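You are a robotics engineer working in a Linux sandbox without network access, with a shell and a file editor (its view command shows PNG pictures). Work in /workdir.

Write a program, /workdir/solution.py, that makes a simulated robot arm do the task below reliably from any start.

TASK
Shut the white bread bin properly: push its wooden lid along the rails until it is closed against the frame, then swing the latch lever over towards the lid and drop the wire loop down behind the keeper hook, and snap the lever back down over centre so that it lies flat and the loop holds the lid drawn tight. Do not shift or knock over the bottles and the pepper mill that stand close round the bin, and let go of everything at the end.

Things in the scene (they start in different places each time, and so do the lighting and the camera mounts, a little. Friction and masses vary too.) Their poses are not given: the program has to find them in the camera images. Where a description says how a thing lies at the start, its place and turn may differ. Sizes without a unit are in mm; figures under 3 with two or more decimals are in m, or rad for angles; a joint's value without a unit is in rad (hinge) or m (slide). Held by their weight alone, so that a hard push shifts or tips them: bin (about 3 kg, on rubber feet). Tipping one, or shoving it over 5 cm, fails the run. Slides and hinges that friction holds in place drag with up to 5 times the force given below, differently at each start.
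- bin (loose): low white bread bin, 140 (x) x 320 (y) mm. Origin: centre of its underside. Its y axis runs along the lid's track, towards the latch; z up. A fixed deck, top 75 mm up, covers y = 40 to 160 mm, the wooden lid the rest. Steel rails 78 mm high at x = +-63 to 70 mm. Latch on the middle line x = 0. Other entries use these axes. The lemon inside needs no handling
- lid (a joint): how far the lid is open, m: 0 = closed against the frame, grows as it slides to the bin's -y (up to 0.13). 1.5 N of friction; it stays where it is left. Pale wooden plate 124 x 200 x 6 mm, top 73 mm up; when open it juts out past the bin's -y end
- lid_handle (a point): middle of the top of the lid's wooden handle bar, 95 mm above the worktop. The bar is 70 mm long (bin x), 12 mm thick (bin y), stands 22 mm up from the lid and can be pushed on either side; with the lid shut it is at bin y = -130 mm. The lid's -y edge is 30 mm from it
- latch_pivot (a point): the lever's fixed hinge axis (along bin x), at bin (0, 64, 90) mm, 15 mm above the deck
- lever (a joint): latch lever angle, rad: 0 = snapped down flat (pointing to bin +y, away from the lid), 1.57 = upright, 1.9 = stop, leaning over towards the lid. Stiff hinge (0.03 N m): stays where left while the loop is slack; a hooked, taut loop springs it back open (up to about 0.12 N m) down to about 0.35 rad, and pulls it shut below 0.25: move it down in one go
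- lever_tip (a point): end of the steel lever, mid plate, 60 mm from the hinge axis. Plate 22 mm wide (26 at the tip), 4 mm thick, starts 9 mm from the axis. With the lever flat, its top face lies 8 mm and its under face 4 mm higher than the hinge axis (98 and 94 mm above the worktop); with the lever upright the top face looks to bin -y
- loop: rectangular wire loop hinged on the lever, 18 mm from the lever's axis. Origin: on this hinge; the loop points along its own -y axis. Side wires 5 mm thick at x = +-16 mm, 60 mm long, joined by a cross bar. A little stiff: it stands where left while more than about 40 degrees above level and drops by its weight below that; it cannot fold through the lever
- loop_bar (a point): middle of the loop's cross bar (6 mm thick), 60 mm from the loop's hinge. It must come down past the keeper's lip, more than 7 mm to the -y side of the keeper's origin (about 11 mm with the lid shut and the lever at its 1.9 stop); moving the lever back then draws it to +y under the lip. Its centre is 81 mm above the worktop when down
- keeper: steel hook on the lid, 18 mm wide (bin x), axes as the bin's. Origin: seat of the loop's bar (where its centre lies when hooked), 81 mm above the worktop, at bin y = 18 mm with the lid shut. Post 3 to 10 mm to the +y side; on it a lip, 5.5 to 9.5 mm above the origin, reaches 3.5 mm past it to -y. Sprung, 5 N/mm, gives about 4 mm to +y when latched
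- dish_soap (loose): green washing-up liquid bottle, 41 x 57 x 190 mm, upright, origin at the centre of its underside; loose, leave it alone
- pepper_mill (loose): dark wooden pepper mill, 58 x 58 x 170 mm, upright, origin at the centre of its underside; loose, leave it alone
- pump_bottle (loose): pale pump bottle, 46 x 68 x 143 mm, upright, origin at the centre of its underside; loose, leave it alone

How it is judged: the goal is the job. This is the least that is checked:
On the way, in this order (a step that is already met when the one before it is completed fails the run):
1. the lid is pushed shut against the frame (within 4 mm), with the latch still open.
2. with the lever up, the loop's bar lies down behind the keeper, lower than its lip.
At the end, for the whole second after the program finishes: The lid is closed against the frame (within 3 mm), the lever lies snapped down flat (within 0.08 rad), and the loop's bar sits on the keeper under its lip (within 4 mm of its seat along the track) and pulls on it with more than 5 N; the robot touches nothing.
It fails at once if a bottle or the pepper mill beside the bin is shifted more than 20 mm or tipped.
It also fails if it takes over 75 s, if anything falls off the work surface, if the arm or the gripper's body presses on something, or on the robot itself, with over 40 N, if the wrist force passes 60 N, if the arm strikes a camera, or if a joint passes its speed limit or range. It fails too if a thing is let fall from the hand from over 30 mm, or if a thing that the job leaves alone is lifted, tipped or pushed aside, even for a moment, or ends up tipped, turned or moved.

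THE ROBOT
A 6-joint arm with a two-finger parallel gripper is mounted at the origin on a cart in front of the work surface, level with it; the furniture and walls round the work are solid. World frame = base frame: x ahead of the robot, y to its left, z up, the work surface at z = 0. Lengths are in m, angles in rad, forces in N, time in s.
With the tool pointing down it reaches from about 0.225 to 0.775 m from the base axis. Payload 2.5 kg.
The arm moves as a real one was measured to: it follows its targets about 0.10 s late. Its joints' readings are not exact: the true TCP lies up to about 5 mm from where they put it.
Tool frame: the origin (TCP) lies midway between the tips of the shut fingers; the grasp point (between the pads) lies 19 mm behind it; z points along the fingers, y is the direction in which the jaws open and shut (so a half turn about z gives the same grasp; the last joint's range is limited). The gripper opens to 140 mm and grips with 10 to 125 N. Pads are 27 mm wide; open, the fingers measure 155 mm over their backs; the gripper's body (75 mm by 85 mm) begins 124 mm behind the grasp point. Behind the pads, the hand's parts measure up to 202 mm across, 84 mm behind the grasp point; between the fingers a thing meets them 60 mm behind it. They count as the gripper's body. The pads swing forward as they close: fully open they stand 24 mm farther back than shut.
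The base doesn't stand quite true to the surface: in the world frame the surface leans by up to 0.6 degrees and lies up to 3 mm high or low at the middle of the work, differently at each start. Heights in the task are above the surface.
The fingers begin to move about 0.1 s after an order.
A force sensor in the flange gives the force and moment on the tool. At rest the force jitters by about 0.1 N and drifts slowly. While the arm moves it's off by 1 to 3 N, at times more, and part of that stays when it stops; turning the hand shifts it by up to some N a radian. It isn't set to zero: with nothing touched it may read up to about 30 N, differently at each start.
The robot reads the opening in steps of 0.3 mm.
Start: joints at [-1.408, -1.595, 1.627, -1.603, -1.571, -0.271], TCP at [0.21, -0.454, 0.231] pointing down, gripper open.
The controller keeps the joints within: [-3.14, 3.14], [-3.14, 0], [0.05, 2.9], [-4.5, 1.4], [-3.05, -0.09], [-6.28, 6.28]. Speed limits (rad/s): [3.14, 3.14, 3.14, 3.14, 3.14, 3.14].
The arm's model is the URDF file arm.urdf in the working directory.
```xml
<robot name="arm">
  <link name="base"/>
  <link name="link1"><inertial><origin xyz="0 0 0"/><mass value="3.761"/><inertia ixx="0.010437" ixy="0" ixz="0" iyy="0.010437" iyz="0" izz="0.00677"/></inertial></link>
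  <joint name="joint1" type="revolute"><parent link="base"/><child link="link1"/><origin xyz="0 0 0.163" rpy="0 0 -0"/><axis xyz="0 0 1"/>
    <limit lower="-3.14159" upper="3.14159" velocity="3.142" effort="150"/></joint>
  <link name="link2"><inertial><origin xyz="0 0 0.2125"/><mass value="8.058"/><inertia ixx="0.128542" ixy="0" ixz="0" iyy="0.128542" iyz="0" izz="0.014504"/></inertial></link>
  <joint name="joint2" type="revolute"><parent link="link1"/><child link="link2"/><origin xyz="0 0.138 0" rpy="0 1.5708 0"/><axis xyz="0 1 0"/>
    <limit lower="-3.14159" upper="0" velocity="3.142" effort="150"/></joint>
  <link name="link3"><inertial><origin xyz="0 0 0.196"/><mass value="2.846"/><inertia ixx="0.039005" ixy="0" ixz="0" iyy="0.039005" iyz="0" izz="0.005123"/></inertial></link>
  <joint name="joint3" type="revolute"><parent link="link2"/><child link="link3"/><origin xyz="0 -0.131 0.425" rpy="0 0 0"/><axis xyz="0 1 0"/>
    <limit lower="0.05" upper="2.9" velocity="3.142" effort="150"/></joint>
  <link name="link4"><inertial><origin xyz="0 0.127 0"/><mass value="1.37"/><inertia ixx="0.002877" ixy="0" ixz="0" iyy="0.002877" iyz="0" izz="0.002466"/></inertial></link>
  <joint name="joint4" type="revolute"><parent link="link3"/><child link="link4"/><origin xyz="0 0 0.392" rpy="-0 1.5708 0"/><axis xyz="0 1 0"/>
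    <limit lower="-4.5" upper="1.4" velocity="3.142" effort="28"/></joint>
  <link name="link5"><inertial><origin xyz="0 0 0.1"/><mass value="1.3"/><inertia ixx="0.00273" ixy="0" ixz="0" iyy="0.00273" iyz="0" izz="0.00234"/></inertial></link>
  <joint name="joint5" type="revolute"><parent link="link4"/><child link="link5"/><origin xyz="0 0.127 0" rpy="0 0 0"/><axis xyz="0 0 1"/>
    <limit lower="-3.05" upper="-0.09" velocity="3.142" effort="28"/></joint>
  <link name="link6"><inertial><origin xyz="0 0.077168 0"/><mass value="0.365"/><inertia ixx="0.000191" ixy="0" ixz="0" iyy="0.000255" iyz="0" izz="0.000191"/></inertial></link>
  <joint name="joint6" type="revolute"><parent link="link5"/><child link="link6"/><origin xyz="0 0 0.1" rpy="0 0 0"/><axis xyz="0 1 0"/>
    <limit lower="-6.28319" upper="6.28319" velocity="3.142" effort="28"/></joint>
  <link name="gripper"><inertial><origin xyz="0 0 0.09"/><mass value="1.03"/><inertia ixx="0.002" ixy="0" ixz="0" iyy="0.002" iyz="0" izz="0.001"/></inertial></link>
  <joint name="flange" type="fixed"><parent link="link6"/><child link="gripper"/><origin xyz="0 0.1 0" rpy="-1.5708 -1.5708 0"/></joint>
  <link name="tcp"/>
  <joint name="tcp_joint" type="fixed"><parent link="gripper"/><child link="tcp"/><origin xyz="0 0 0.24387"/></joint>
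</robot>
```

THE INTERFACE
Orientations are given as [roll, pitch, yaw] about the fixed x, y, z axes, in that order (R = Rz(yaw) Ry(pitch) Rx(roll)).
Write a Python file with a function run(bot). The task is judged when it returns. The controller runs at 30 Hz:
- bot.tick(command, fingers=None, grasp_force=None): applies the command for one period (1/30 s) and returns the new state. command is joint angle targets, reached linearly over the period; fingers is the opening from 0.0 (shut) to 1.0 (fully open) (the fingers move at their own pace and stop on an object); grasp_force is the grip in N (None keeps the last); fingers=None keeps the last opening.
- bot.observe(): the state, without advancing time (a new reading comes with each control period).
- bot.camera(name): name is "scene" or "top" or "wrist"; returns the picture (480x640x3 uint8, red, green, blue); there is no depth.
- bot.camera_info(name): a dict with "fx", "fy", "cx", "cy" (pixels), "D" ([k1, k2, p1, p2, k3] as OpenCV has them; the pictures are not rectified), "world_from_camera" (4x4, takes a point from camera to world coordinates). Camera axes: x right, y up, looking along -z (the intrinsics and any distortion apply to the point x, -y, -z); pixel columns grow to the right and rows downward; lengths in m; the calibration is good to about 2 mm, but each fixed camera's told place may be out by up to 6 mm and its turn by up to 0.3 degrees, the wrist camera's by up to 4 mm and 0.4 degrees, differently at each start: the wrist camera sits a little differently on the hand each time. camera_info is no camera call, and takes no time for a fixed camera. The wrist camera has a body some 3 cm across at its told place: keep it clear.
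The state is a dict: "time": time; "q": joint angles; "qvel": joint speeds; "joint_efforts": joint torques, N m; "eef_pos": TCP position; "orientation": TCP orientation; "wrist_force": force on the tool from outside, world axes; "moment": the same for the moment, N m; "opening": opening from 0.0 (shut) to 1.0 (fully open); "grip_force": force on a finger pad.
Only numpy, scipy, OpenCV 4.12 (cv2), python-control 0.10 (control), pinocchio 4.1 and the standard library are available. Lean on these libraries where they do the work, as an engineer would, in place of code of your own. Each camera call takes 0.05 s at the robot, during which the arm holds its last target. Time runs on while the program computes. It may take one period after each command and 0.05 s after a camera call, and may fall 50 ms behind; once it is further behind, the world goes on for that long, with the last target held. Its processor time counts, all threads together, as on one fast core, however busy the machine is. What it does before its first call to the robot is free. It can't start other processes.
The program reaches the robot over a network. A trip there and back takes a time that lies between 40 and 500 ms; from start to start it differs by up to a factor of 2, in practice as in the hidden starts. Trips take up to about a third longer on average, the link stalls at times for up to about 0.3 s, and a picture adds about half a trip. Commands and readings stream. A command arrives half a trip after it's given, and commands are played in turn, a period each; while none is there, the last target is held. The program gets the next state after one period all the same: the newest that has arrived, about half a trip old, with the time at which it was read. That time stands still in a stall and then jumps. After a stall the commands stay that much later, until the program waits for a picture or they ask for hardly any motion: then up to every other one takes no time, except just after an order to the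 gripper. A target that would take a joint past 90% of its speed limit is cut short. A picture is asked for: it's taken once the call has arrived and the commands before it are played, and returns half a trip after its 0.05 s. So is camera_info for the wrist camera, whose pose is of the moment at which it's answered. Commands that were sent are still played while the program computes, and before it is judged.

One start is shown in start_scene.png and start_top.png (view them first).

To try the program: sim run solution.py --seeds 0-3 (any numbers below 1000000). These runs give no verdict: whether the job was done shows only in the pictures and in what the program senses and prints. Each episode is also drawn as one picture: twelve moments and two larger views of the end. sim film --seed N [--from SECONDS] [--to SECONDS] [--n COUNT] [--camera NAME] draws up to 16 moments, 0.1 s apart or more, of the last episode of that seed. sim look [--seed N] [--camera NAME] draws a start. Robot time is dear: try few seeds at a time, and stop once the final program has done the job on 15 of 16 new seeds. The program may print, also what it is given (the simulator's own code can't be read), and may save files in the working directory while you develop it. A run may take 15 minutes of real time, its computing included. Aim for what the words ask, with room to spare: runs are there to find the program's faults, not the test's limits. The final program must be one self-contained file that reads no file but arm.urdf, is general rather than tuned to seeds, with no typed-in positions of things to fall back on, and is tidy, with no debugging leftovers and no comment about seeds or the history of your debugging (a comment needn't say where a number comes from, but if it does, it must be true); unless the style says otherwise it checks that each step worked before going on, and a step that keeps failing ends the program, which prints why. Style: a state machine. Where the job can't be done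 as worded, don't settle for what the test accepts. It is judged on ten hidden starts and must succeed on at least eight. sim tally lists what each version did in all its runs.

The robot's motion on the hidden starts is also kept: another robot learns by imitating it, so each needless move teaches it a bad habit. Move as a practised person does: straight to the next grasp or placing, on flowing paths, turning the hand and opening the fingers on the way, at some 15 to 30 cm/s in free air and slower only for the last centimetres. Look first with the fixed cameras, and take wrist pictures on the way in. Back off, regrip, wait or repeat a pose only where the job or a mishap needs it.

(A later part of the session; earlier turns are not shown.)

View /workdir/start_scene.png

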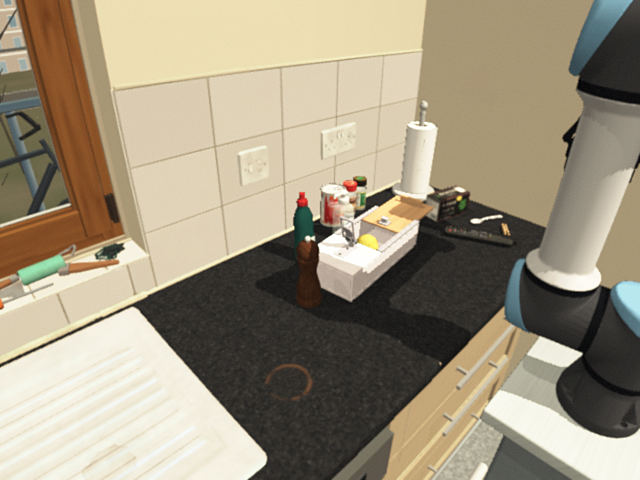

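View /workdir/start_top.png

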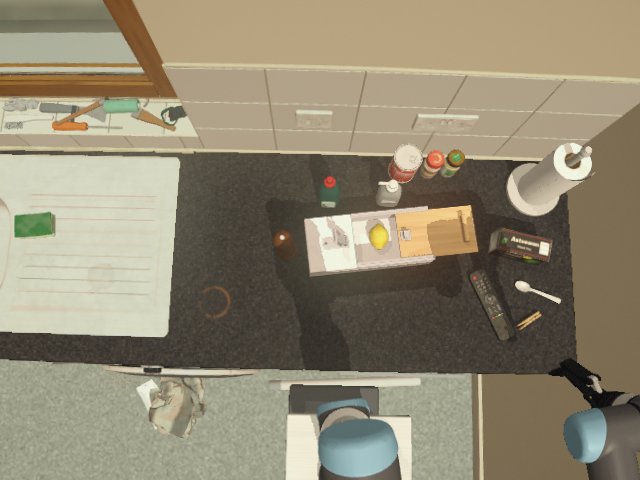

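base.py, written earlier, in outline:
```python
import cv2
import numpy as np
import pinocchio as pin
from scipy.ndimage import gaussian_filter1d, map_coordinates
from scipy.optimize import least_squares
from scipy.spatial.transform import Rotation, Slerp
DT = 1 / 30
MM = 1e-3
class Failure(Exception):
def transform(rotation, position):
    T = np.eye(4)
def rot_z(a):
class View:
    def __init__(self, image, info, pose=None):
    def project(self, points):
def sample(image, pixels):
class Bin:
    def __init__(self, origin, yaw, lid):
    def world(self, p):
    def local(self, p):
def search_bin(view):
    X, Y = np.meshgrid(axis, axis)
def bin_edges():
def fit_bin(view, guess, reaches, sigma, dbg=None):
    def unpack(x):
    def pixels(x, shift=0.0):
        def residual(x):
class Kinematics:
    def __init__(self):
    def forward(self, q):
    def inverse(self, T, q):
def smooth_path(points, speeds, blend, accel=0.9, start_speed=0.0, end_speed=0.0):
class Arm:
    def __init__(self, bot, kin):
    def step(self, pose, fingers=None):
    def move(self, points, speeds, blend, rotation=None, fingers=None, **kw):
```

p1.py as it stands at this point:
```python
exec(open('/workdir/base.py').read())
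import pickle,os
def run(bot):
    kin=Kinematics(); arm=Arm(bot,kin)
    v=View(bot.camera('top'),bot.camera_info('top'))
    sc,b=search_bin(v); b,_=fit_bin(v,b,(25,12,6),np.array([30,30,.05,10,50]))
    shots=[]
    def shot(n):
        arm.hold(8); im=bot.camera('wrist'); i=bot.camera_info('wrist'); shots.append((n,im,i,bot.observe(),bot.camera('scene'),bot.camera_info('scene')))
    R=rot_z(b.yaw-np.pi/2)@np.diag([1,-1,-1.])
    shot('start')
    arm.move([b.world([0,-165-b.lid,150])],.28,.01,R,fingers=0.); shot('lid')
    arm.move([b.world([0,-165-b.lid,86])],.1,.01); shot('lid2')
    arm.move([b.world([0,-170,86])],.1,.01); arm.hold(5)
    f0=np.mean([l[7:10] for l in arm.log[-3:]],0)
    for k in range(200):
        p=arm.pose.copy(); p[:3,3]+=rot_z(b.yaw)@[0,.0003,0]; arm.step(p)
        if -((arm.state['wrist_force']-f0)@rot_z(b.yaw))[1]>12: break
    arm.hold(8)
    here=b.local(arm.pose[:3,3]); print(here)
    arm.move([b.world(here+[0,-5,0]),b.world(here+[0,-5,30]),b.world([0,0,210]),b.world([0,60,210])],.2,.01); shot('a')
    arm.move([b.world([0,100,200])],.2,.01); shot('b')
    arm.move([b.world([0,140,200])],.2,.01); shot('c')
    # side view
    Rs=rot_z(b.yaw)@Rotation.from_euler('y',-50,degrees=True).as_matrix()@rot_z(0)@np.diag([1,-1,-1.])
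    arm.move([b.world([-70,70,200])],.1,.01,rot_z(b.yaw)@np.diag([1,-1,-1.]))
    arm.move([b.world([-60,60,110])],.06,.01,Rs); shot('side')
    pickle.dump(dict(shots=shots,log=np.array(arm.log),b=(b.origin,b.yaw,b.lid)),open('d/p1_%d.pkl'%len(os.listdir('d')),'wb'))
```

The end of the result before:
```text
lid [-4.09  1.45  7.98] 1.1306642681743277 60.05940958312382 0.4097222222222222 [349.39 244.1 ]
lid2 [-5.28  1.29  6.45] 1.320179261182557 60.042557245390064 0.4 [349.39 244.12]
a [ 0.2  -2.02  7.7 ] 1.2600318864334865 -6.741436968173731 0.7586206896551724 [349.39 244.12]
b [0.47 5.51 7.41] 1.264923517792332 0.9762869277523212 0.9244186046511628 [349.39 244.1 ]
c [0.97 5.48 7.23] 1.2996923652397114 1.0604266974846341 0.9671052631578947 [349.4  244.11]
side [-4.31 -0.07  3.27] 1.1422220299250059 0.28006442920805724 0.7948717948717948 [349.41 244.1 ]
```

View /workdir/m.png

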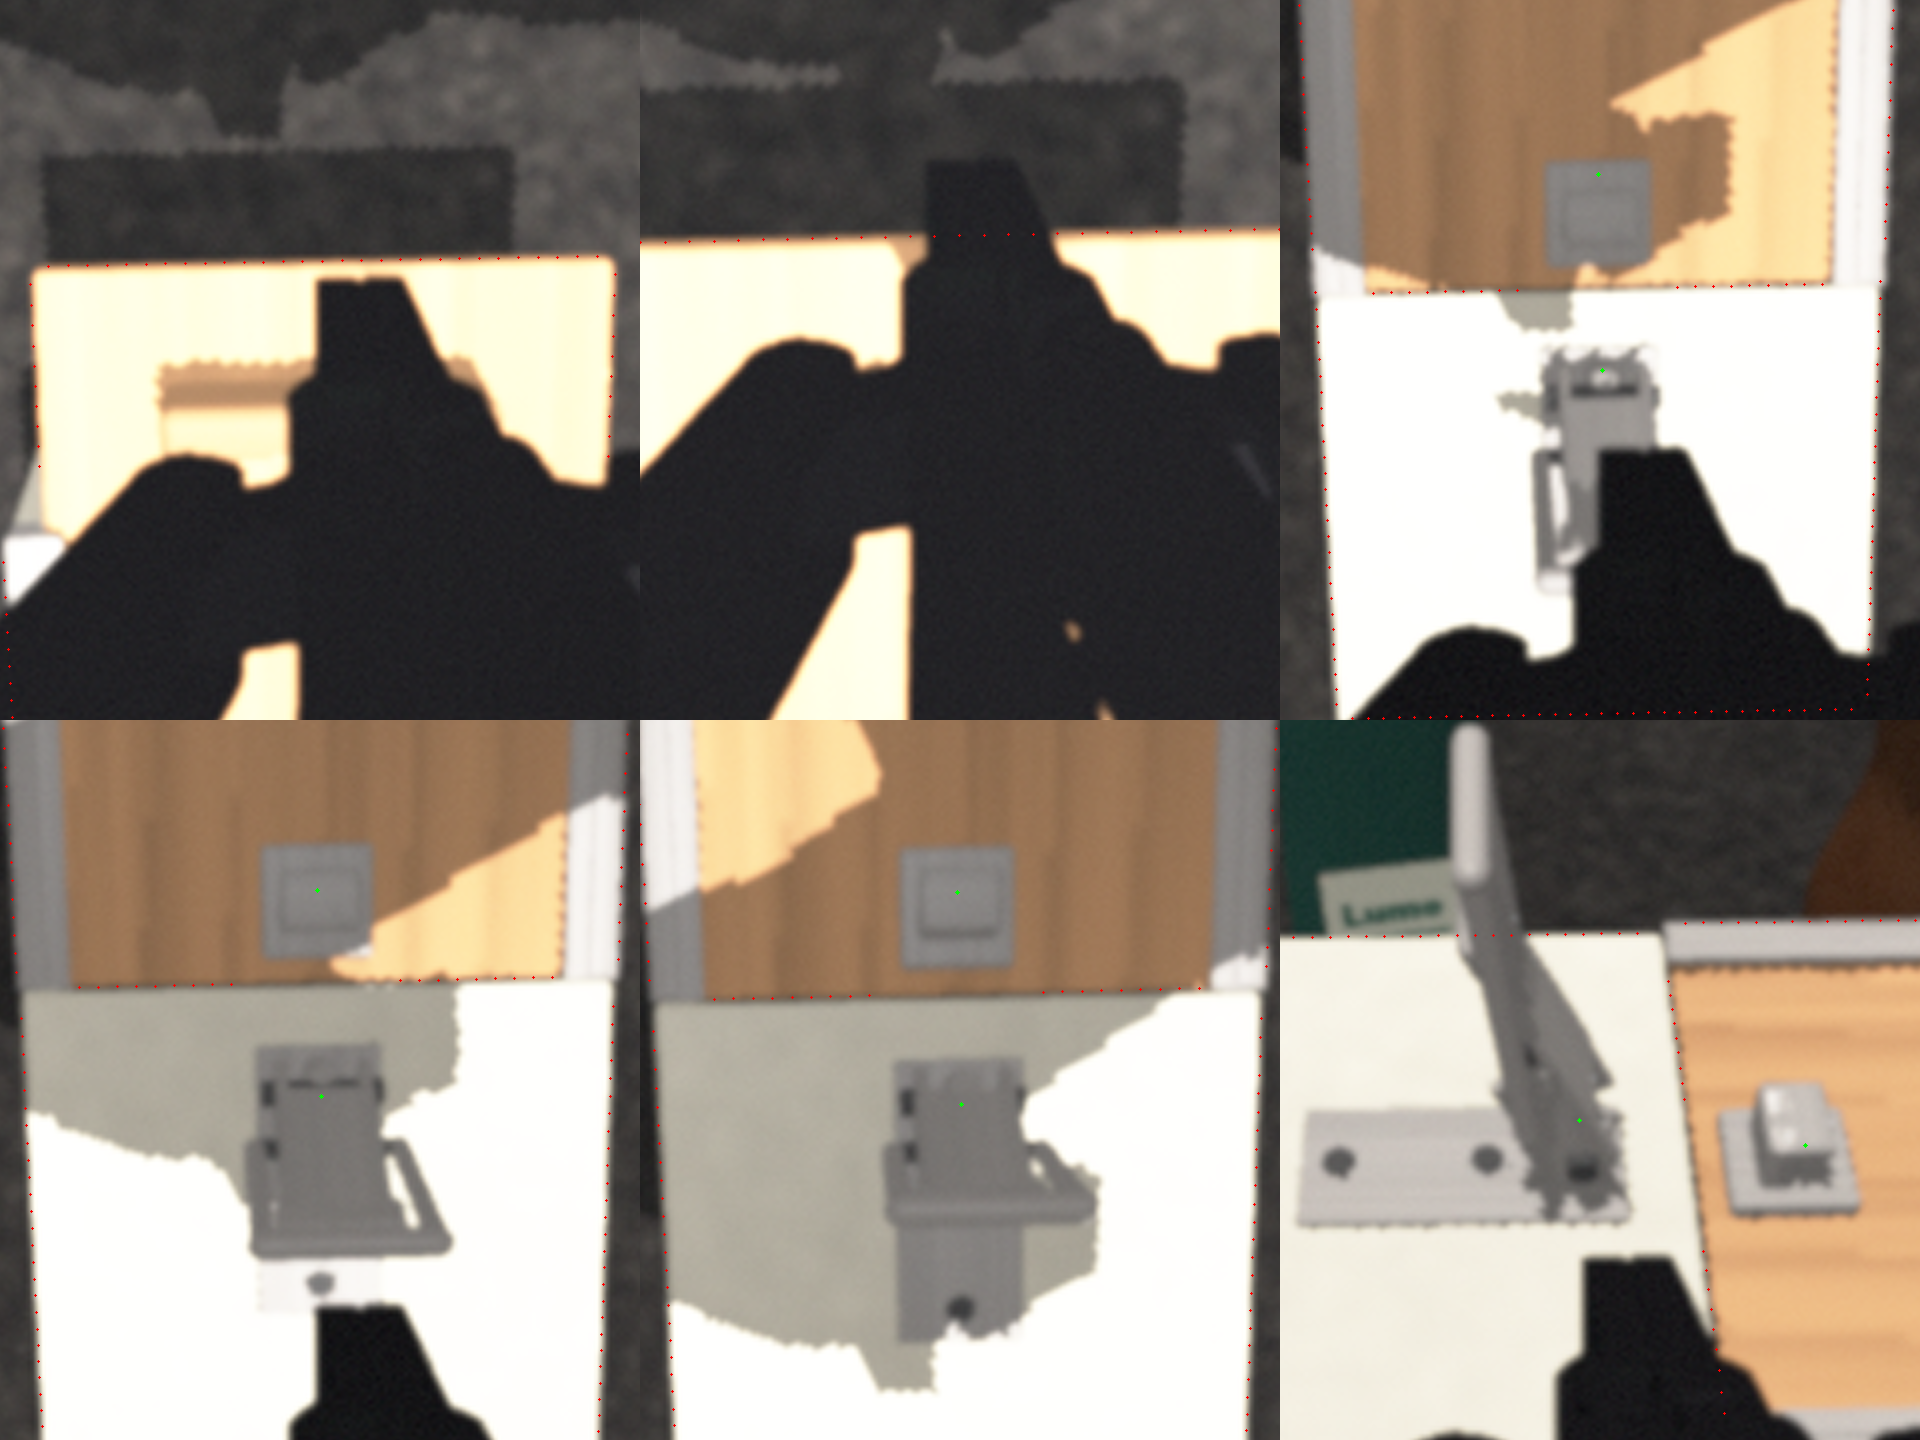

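```bash
cd /workdir; cat > p2.py <<'E'
exec(open('/workdir/base.py').read())
import pickle,os
def lp(t,r,n): return np.array([0,64+r*np.cos(t)-n*np.sin(t),90+r*np.sin(t)+n*np.cos(t)])
def run(bot):
    kin=Kinematics(); arm=Arm(bot,kin)
    v=View(bot.camera('top'),bot.camera_info('top'))
    sc,b=search_bin(v); b,_=fit_bin(v,b,(25,12,6),np.array([30,30,.05,10,50]))
    b0=b
    shots=[];marks={}
    def shot(n):
        arm.hold(6); im=bot.camera('wrist'); i=bot.camera_info('wrist'); shots.append((n,im,i,bot.observe(),bot.camera('scene'),bot.camera_info('scene'))); return View(im,i)
    def creep(d,v,thr,f0,n):
        for k in range(n):
            p=arm.pose.copy(); p[:3,3]+=d*v*DT; arm.step(p)
            if -(arm.state['wrist_force']-f0)@d>thr: return np.array(arm.state['eef_pos'])
        raise Failure('none')
    R=rot_z(b.yaw-np.pi/2)@np.diag([1,-1,-1.])
    try:
        arm.move([b.world([0,-165-b.lid,150])],.28,.01,R,fingers=0.); shot('lid')
        arm.move([b.world([0,-165-b.lid,88]),b.world([0,-160,88])],.1,.004); arm.hold(5)
        f0=np.mean([l[7:10] for l in arm.log[-3:]],0)
        t=creep(rot_z(b.yaw)[:,1],.006,3,f0,150); marks['lid']=t
        here=b.local(arm.pose[:3,3]); print(b.local(t))
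        arm.move([b.world(here+[0,-5,0]),b.world(here+[0,-8,22]),b.world([0,20,195]),b.world([0,135,195])],.22,.003); v=shot('latch')
        f,q=fit_bin(v,Bin(b.origin,b.yaw,0),(14,7,3),np.array([30,30,10,2,1.]))
        print(b.local(f.origin),q,f.lid)
        y=f.local(t)[1]+149.5; print('y by touch',y)
        b=Bin(f.world([0,y,0]),f.yaw,0); b.origin[2]=.55*(f.origin[2]-.003)
        pts=[[0,153,150],[0,153,112]]+[lp(t,60,4)+[0,13.5,-12] for t in np.linspace(.65,1.57,12)]+[lp(t,48,4)+[0,13.5,0] for t in (1.67,1.77,1.87,1.9)]
        pts+=[[0,58,155],[0,21.5,155],[0,5,136],[0,16,136]]
        arm.move(b.world(pts),[.15,.1]+[.06]*(len(pts)-2),.002); shot('loop')
        f0=np.mean([l[7:10] for l in arm.log[-3:]],0)
        pts=[lp(t,60,8)+[0,-13.5,-10] for t in (1.9,1.8,1.7)]+[lp(t,50,8)+[0,-13.5,0] for t in np.linspace(1.57,.12,20)]
        arm.move(b.world(pts),.07,.002,end_speed=.008)
        t=creep(np.array([0,0,-1.]),.008,7,f0,60); marks['press']=t; print(b.local(t))
        here=b.local(arm.pose[:3,3])
        arm.move([b.world(here+[0,0,10]),b.world([0,135,170])],.15,.003); shot('end')
    finally:
        pickle.dump(dict(shots=shots,log=np.array(arm.log),b0=(b0.origin,b0.yaw,b0.lid),b=(b.origin,b.yaw,b.lid),marks=marks),open('d/p2_%d.pkl'%len(os.listdir('d')),'wb'))
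E
sim run p2.py --seeds 0; ls d
cat > v.py <<'E'
import pickle,sys
from base import *
import matplotlib.pyplot as P
fs=sys.argv[1:]
f,a=P.subplots(2*len(fs),figsize=(18,7*len(fs)));rows=[]
for j,fn in enumerate(fs):
    o=pickle.load(open(fn,'rb'));L=o['log'];b=Bin(*o['b'])
    a[2*j].plot(L[:,0],b.local(L[:,4:7]));a[2*j].set_ylim(-260,220);a[2*j].grid()
    k=np.searchsorted(L[:,0],o['shots'][0][3]['time'])
    a[2*j+1].plot(L[:,0],(L[:,7:10]-L[k,7:10])@rot_z(b.yaw));a[2*j+1].grid()
    r=[]
    for s in o['shots'][:4]:
        r.append(cv2.resize(s[1][80:320,230:470,::-1],None,fx=2,fy=2,interpolation=cv2.INTER_CUBIC))
    rows.append(np.hstack(r+[r[0]*0]*(4-len(r))))
P.tight_layout();P.savefig('g.png');cv2.imwrite('m.png',np.vstack(rows))
E
python3 v.py d/p2_9.pkl
```

View /workdir/m.png

View /workdir/g.png

```text
seed 0: ran (17.45 s, 0.23 s of it while the program computed)
  peaks (forces smoothed over 0.04 s; joint_speed as a share of its limit): {'wrist_N': 11.85, 'joint_speed': 0.41}
  printed:
    [-2.30383597e-02 -1.51606698e+02  8.81427767e+01]
    [0.70923109 4.30930844 7.21685867] 0.9607843137254902 1.0633179280802052
    y by touch -6.36393527523083
    [  0.23614145  99.13907808 102.12659296]
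seed 0 drawn, picture: /workdir/pics/film_10_0.png
1 run
p0_0.pkl
p0_1.pkl
p0_2.pkl
p0_3.pkl
p0_4.pkl
p0_5.pkl
p0_6.pkl
p0_7.pkl
p1_8.pkl
p2_9.pkl
```

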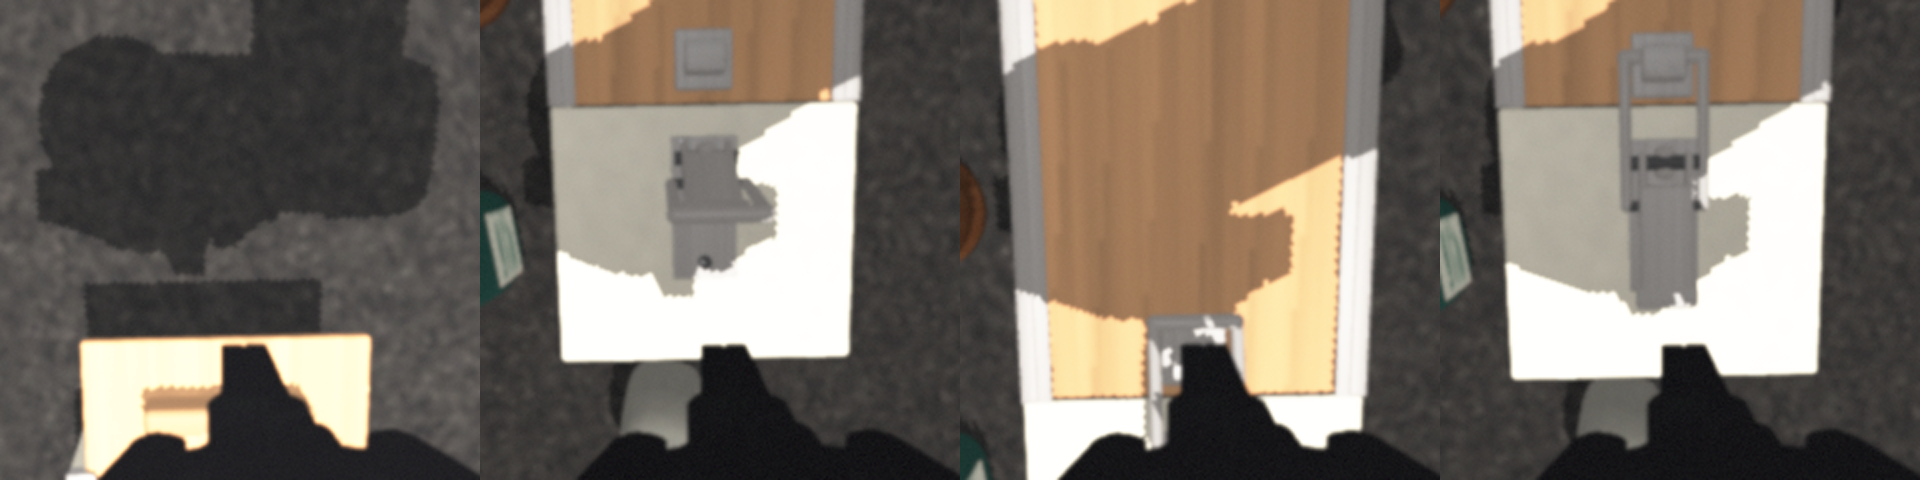

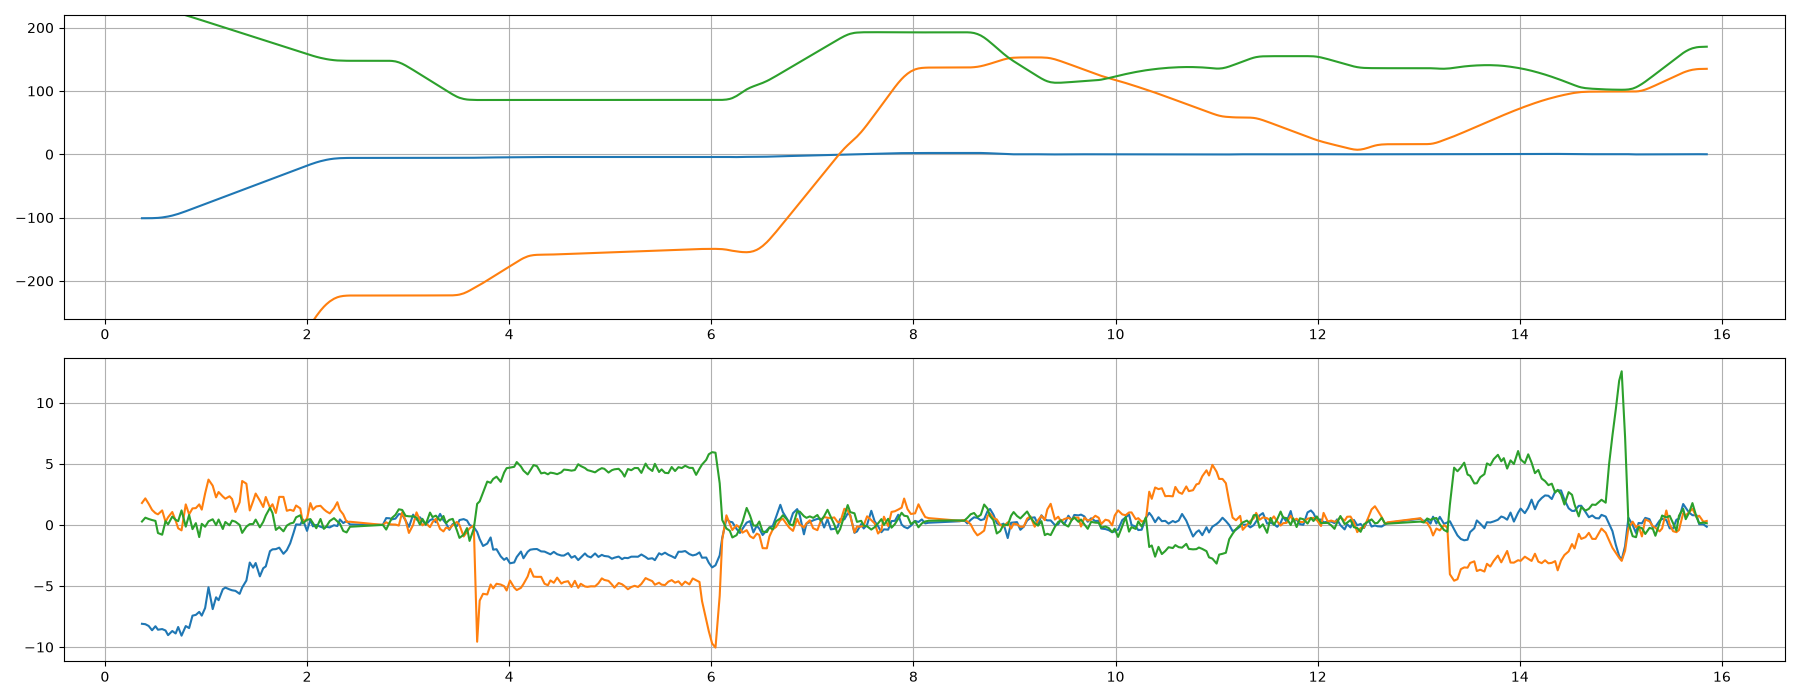

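```bash
cd /workdir; for s in 1 3 5 6 7; do sim run p2.py --seeds $s | grep -v drawn; done; python3 v.py d/p2_1[0-4].pkl
```

View /workdir/m.png

View /workdir/g.png

```text
seed 1: ran (17.07 s, 0.23 s of it while the program computed)
  peaks (forces smoothed over 0.04 s; joint_speed as a share of its limit): {'wrist_N': 21.23, 'joint_speed': 0.19}
  printed:
    [   0.1786303  -160.42463054   88.49250198]
    [ 9.37037499 -5.44619446  4.12956889] 1.0 0.3681395836517541
    y by touch -5.314350019112055
    [  0.13318217  99.2200175  101.20338005]
1 run
seed 3: ran (19.57 s, 0.21 s of it while the program computed)
  peaks (forces smoothed over 0.04 s; joint_speed as a share of its limit): {'wrist_N': 16.65, 'joint_speed': 0.28}
  printed:
    [   0.40305297 -145.70478729   88.33875614]
    [6.6402902  8.05013856 1.43839885] 0.9615384615384616 0.35293711031036135
    y by touch -4.165858984065352
    [ 0.24059505 99.34569813 98.81436008]
1 run
seed 5: ran (18.49 s, 0.22 s of it while the program computed)
  peaks (forces smoothed over 0.04 s; joint_speed as a share of its limit): {'wrist_N': 15.84, 'joint_speed': 0.35}
  printed:
    [ 9.58619724e-02 -1.48872103e+02  8.81892589e+01]
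    [3.86766402 1.83702762 2.48777636] 0.954248366013072 0.8133375848035077
    y by touch -1.1404957881864561
    [  0.11764513  99.23311919 102.29320675]
1 run
seed 6: ran (18.72 s, 0.24 s of it while the program computed)
  peaks (forces smoothed over 0.04 s; joint_speed as a share of its limit): {'wrist_N': 17.78, 'joint_speed': 0.33}
  printed:
    [   0.19561662 -149.16351038   88.13573296]
    [3.07143701 4.98302461 8.80355757] 0.9673202614379085 0.23922886496471718
    y by touch -4.602631549748679
    [  0.11246424  99.21866694 100.7252892 ]
1 run
seed 7: ran (18.34 s, 0.22 s of it while the program computed)
  peaks (forces smoothed over 0.04 s; joint_speed as a share of its limit): {'wrist_N': 16.64, 'joint_speed': 0.34}
  printed:
    [   0.22988908 -151.92686705   88.27842278]
    [3.73255012 2.33824066 6.49509008] 0.9671052631578947 0.7186582252419258
    y by touch -4.687751718377115
    [7.23879269e-02 9.92089066e+01 1.02630439e+02]
1 run
```

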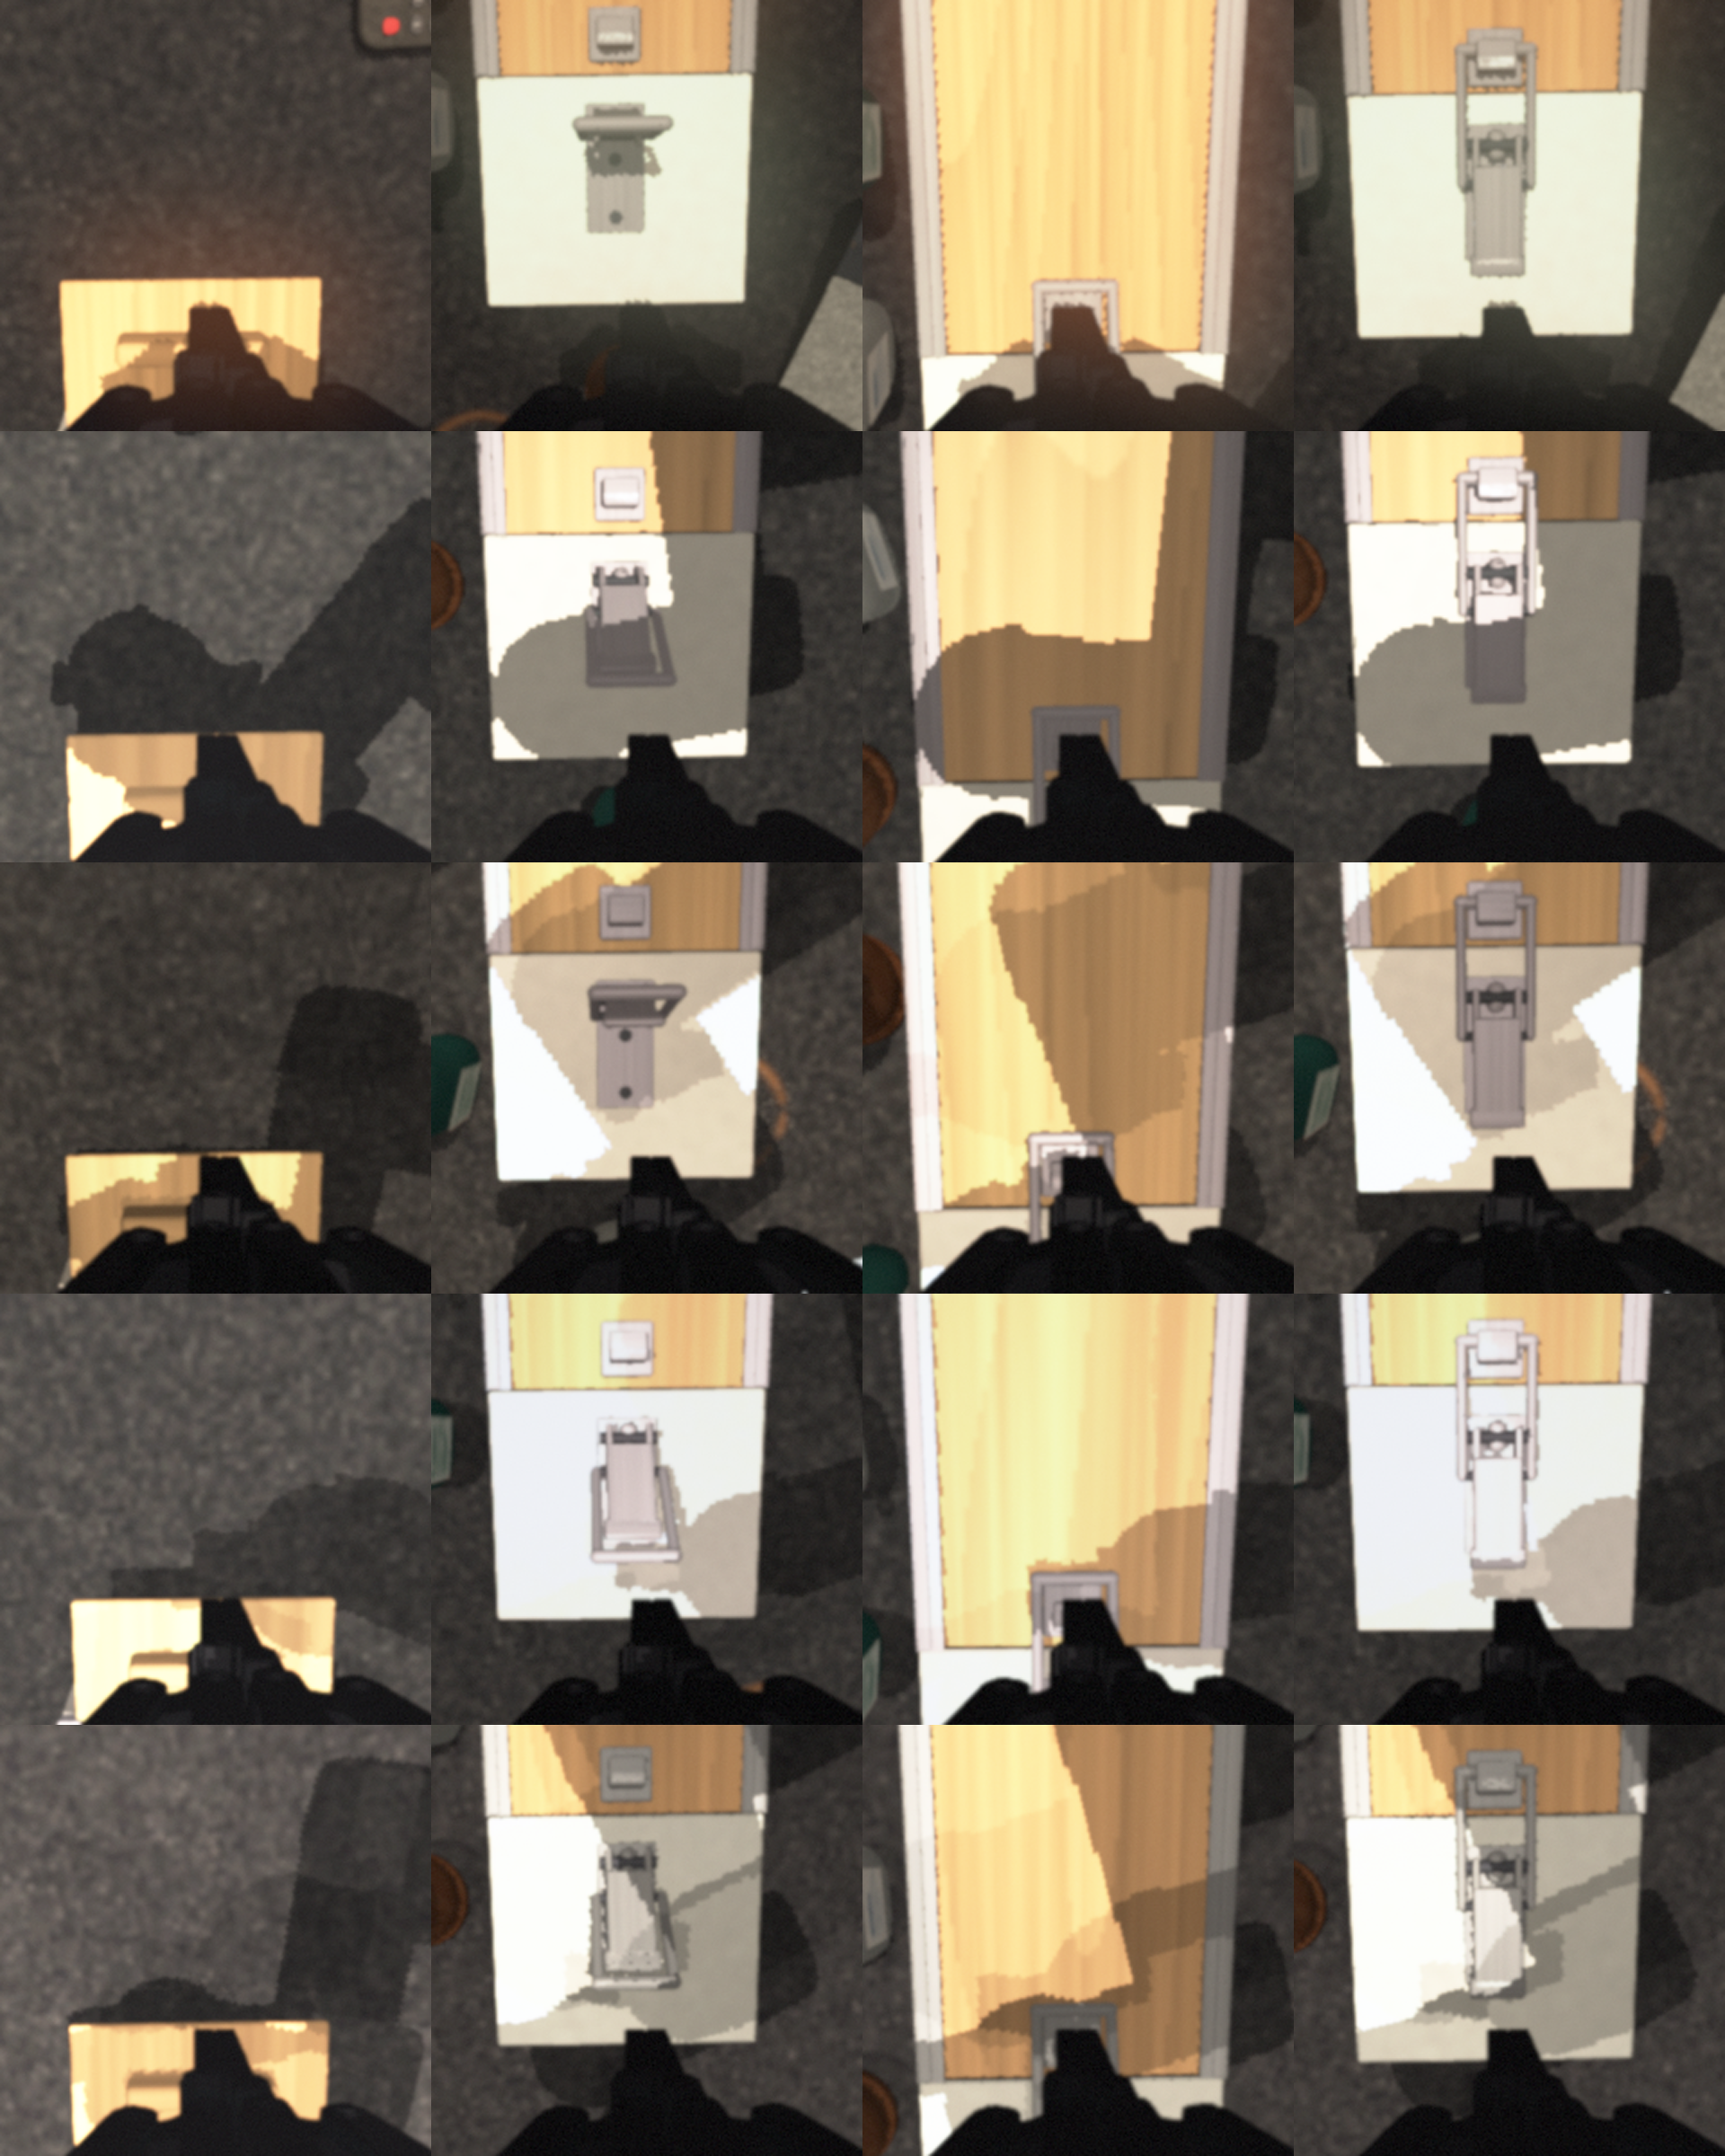

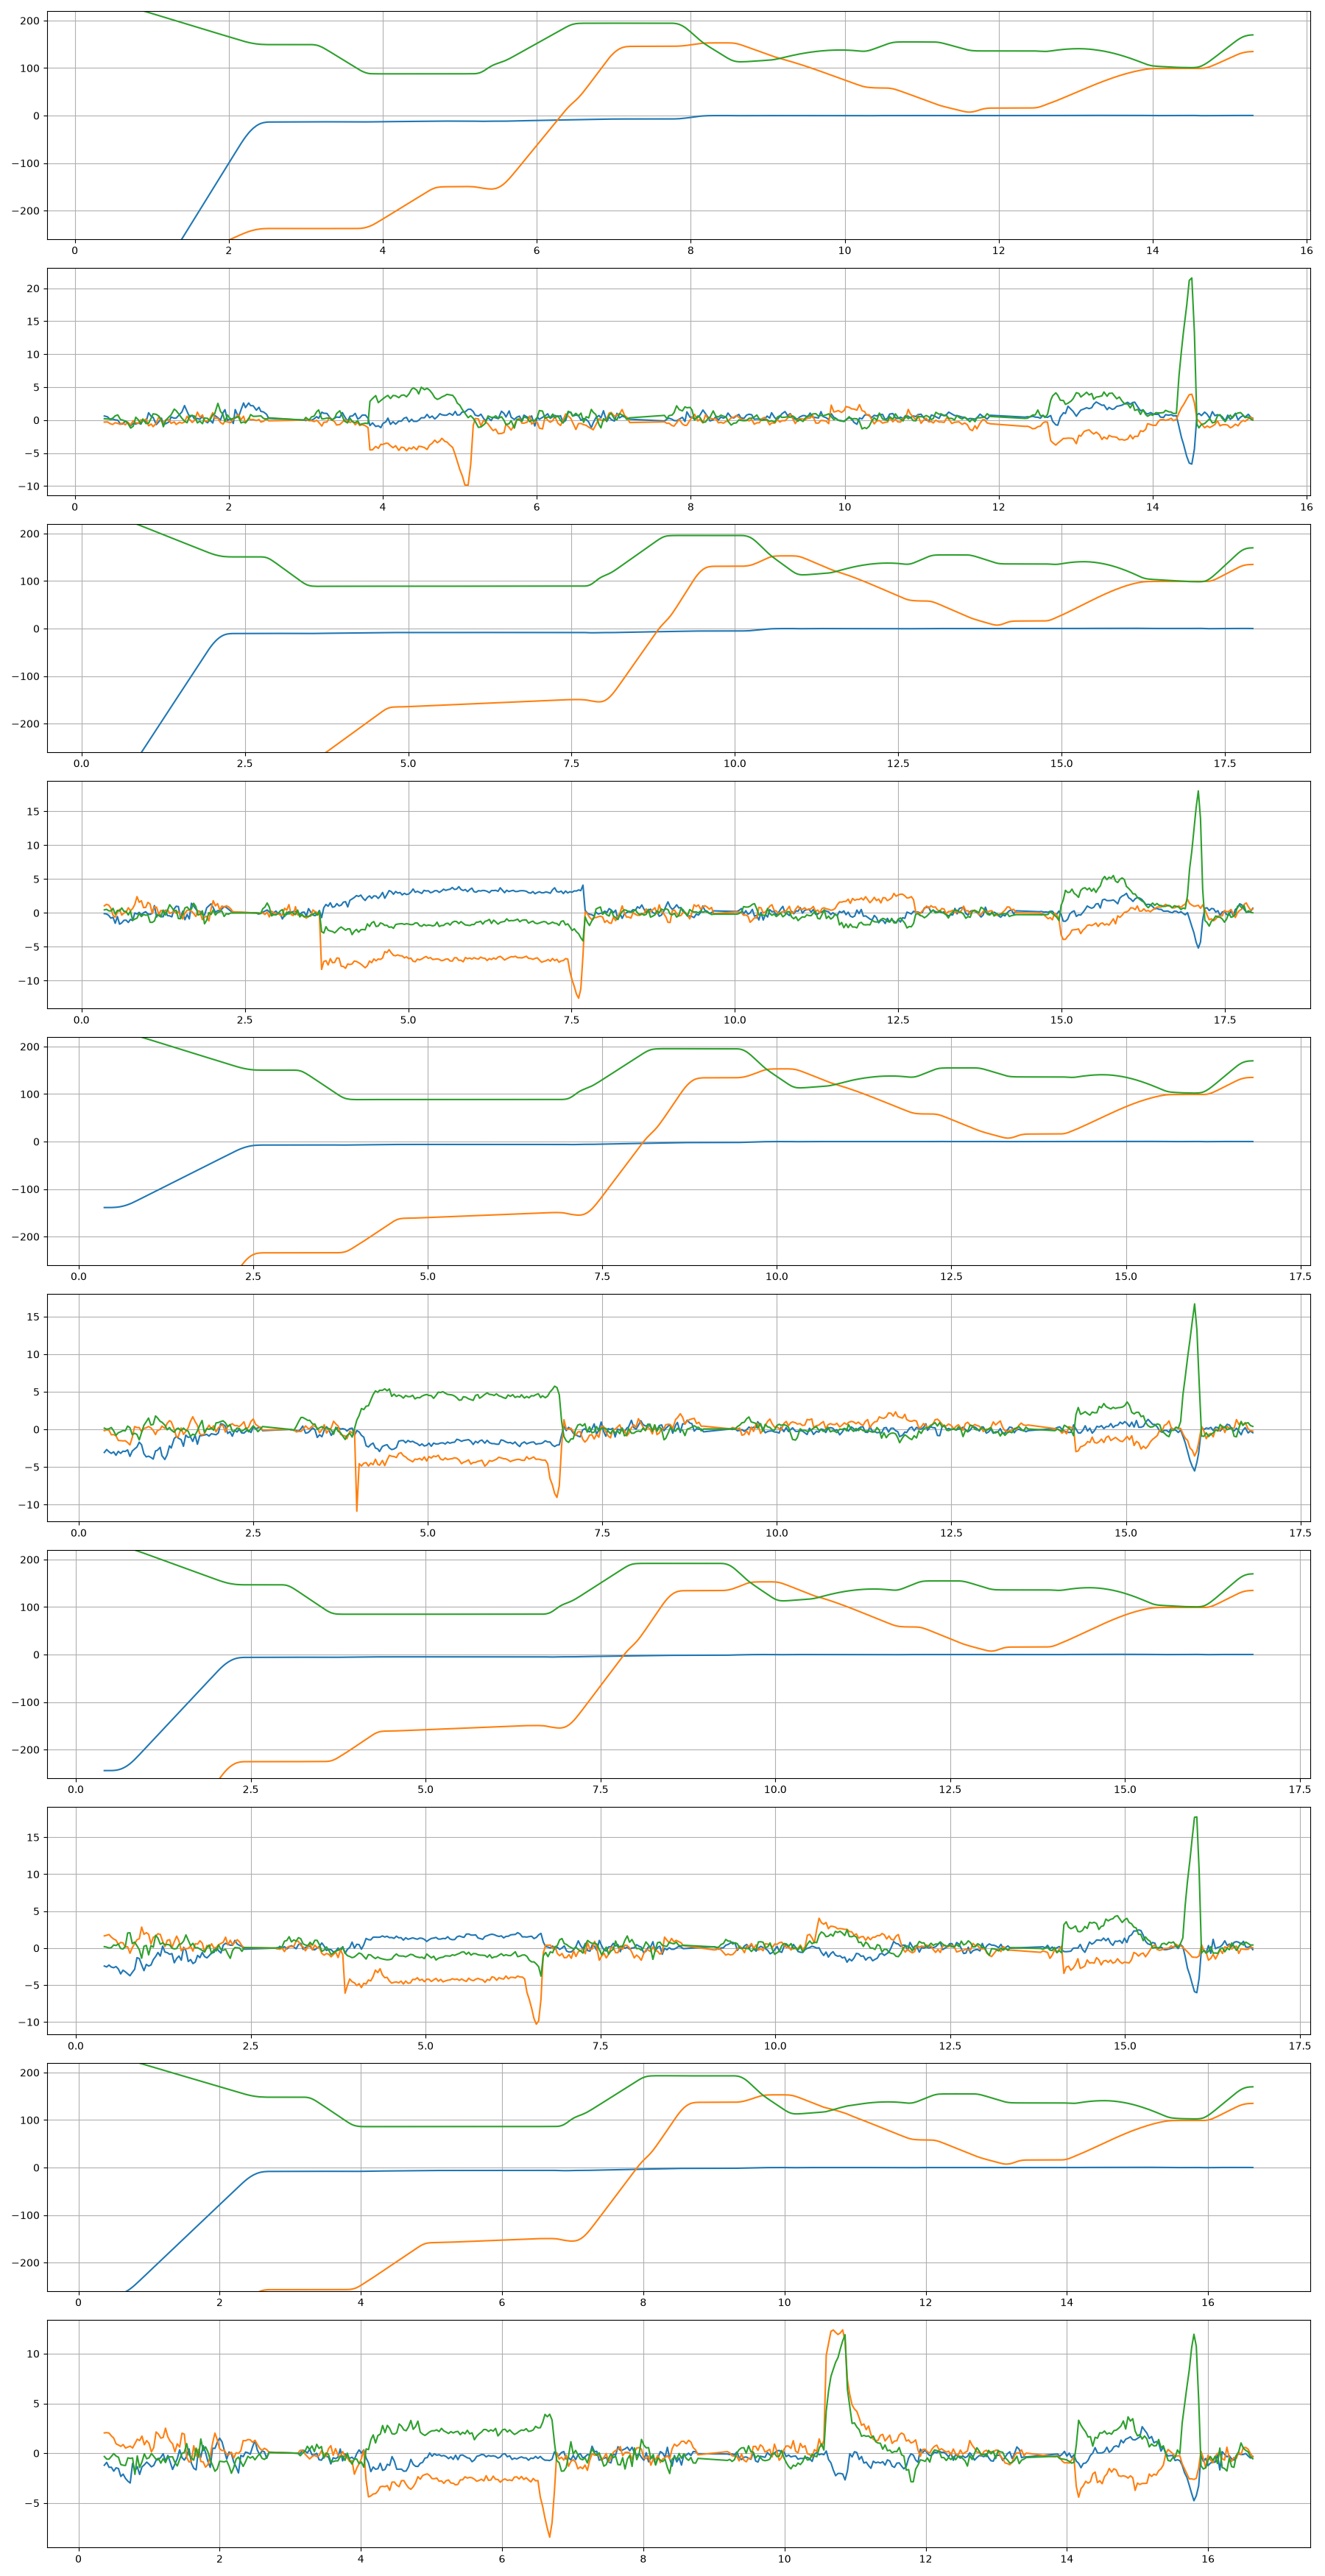

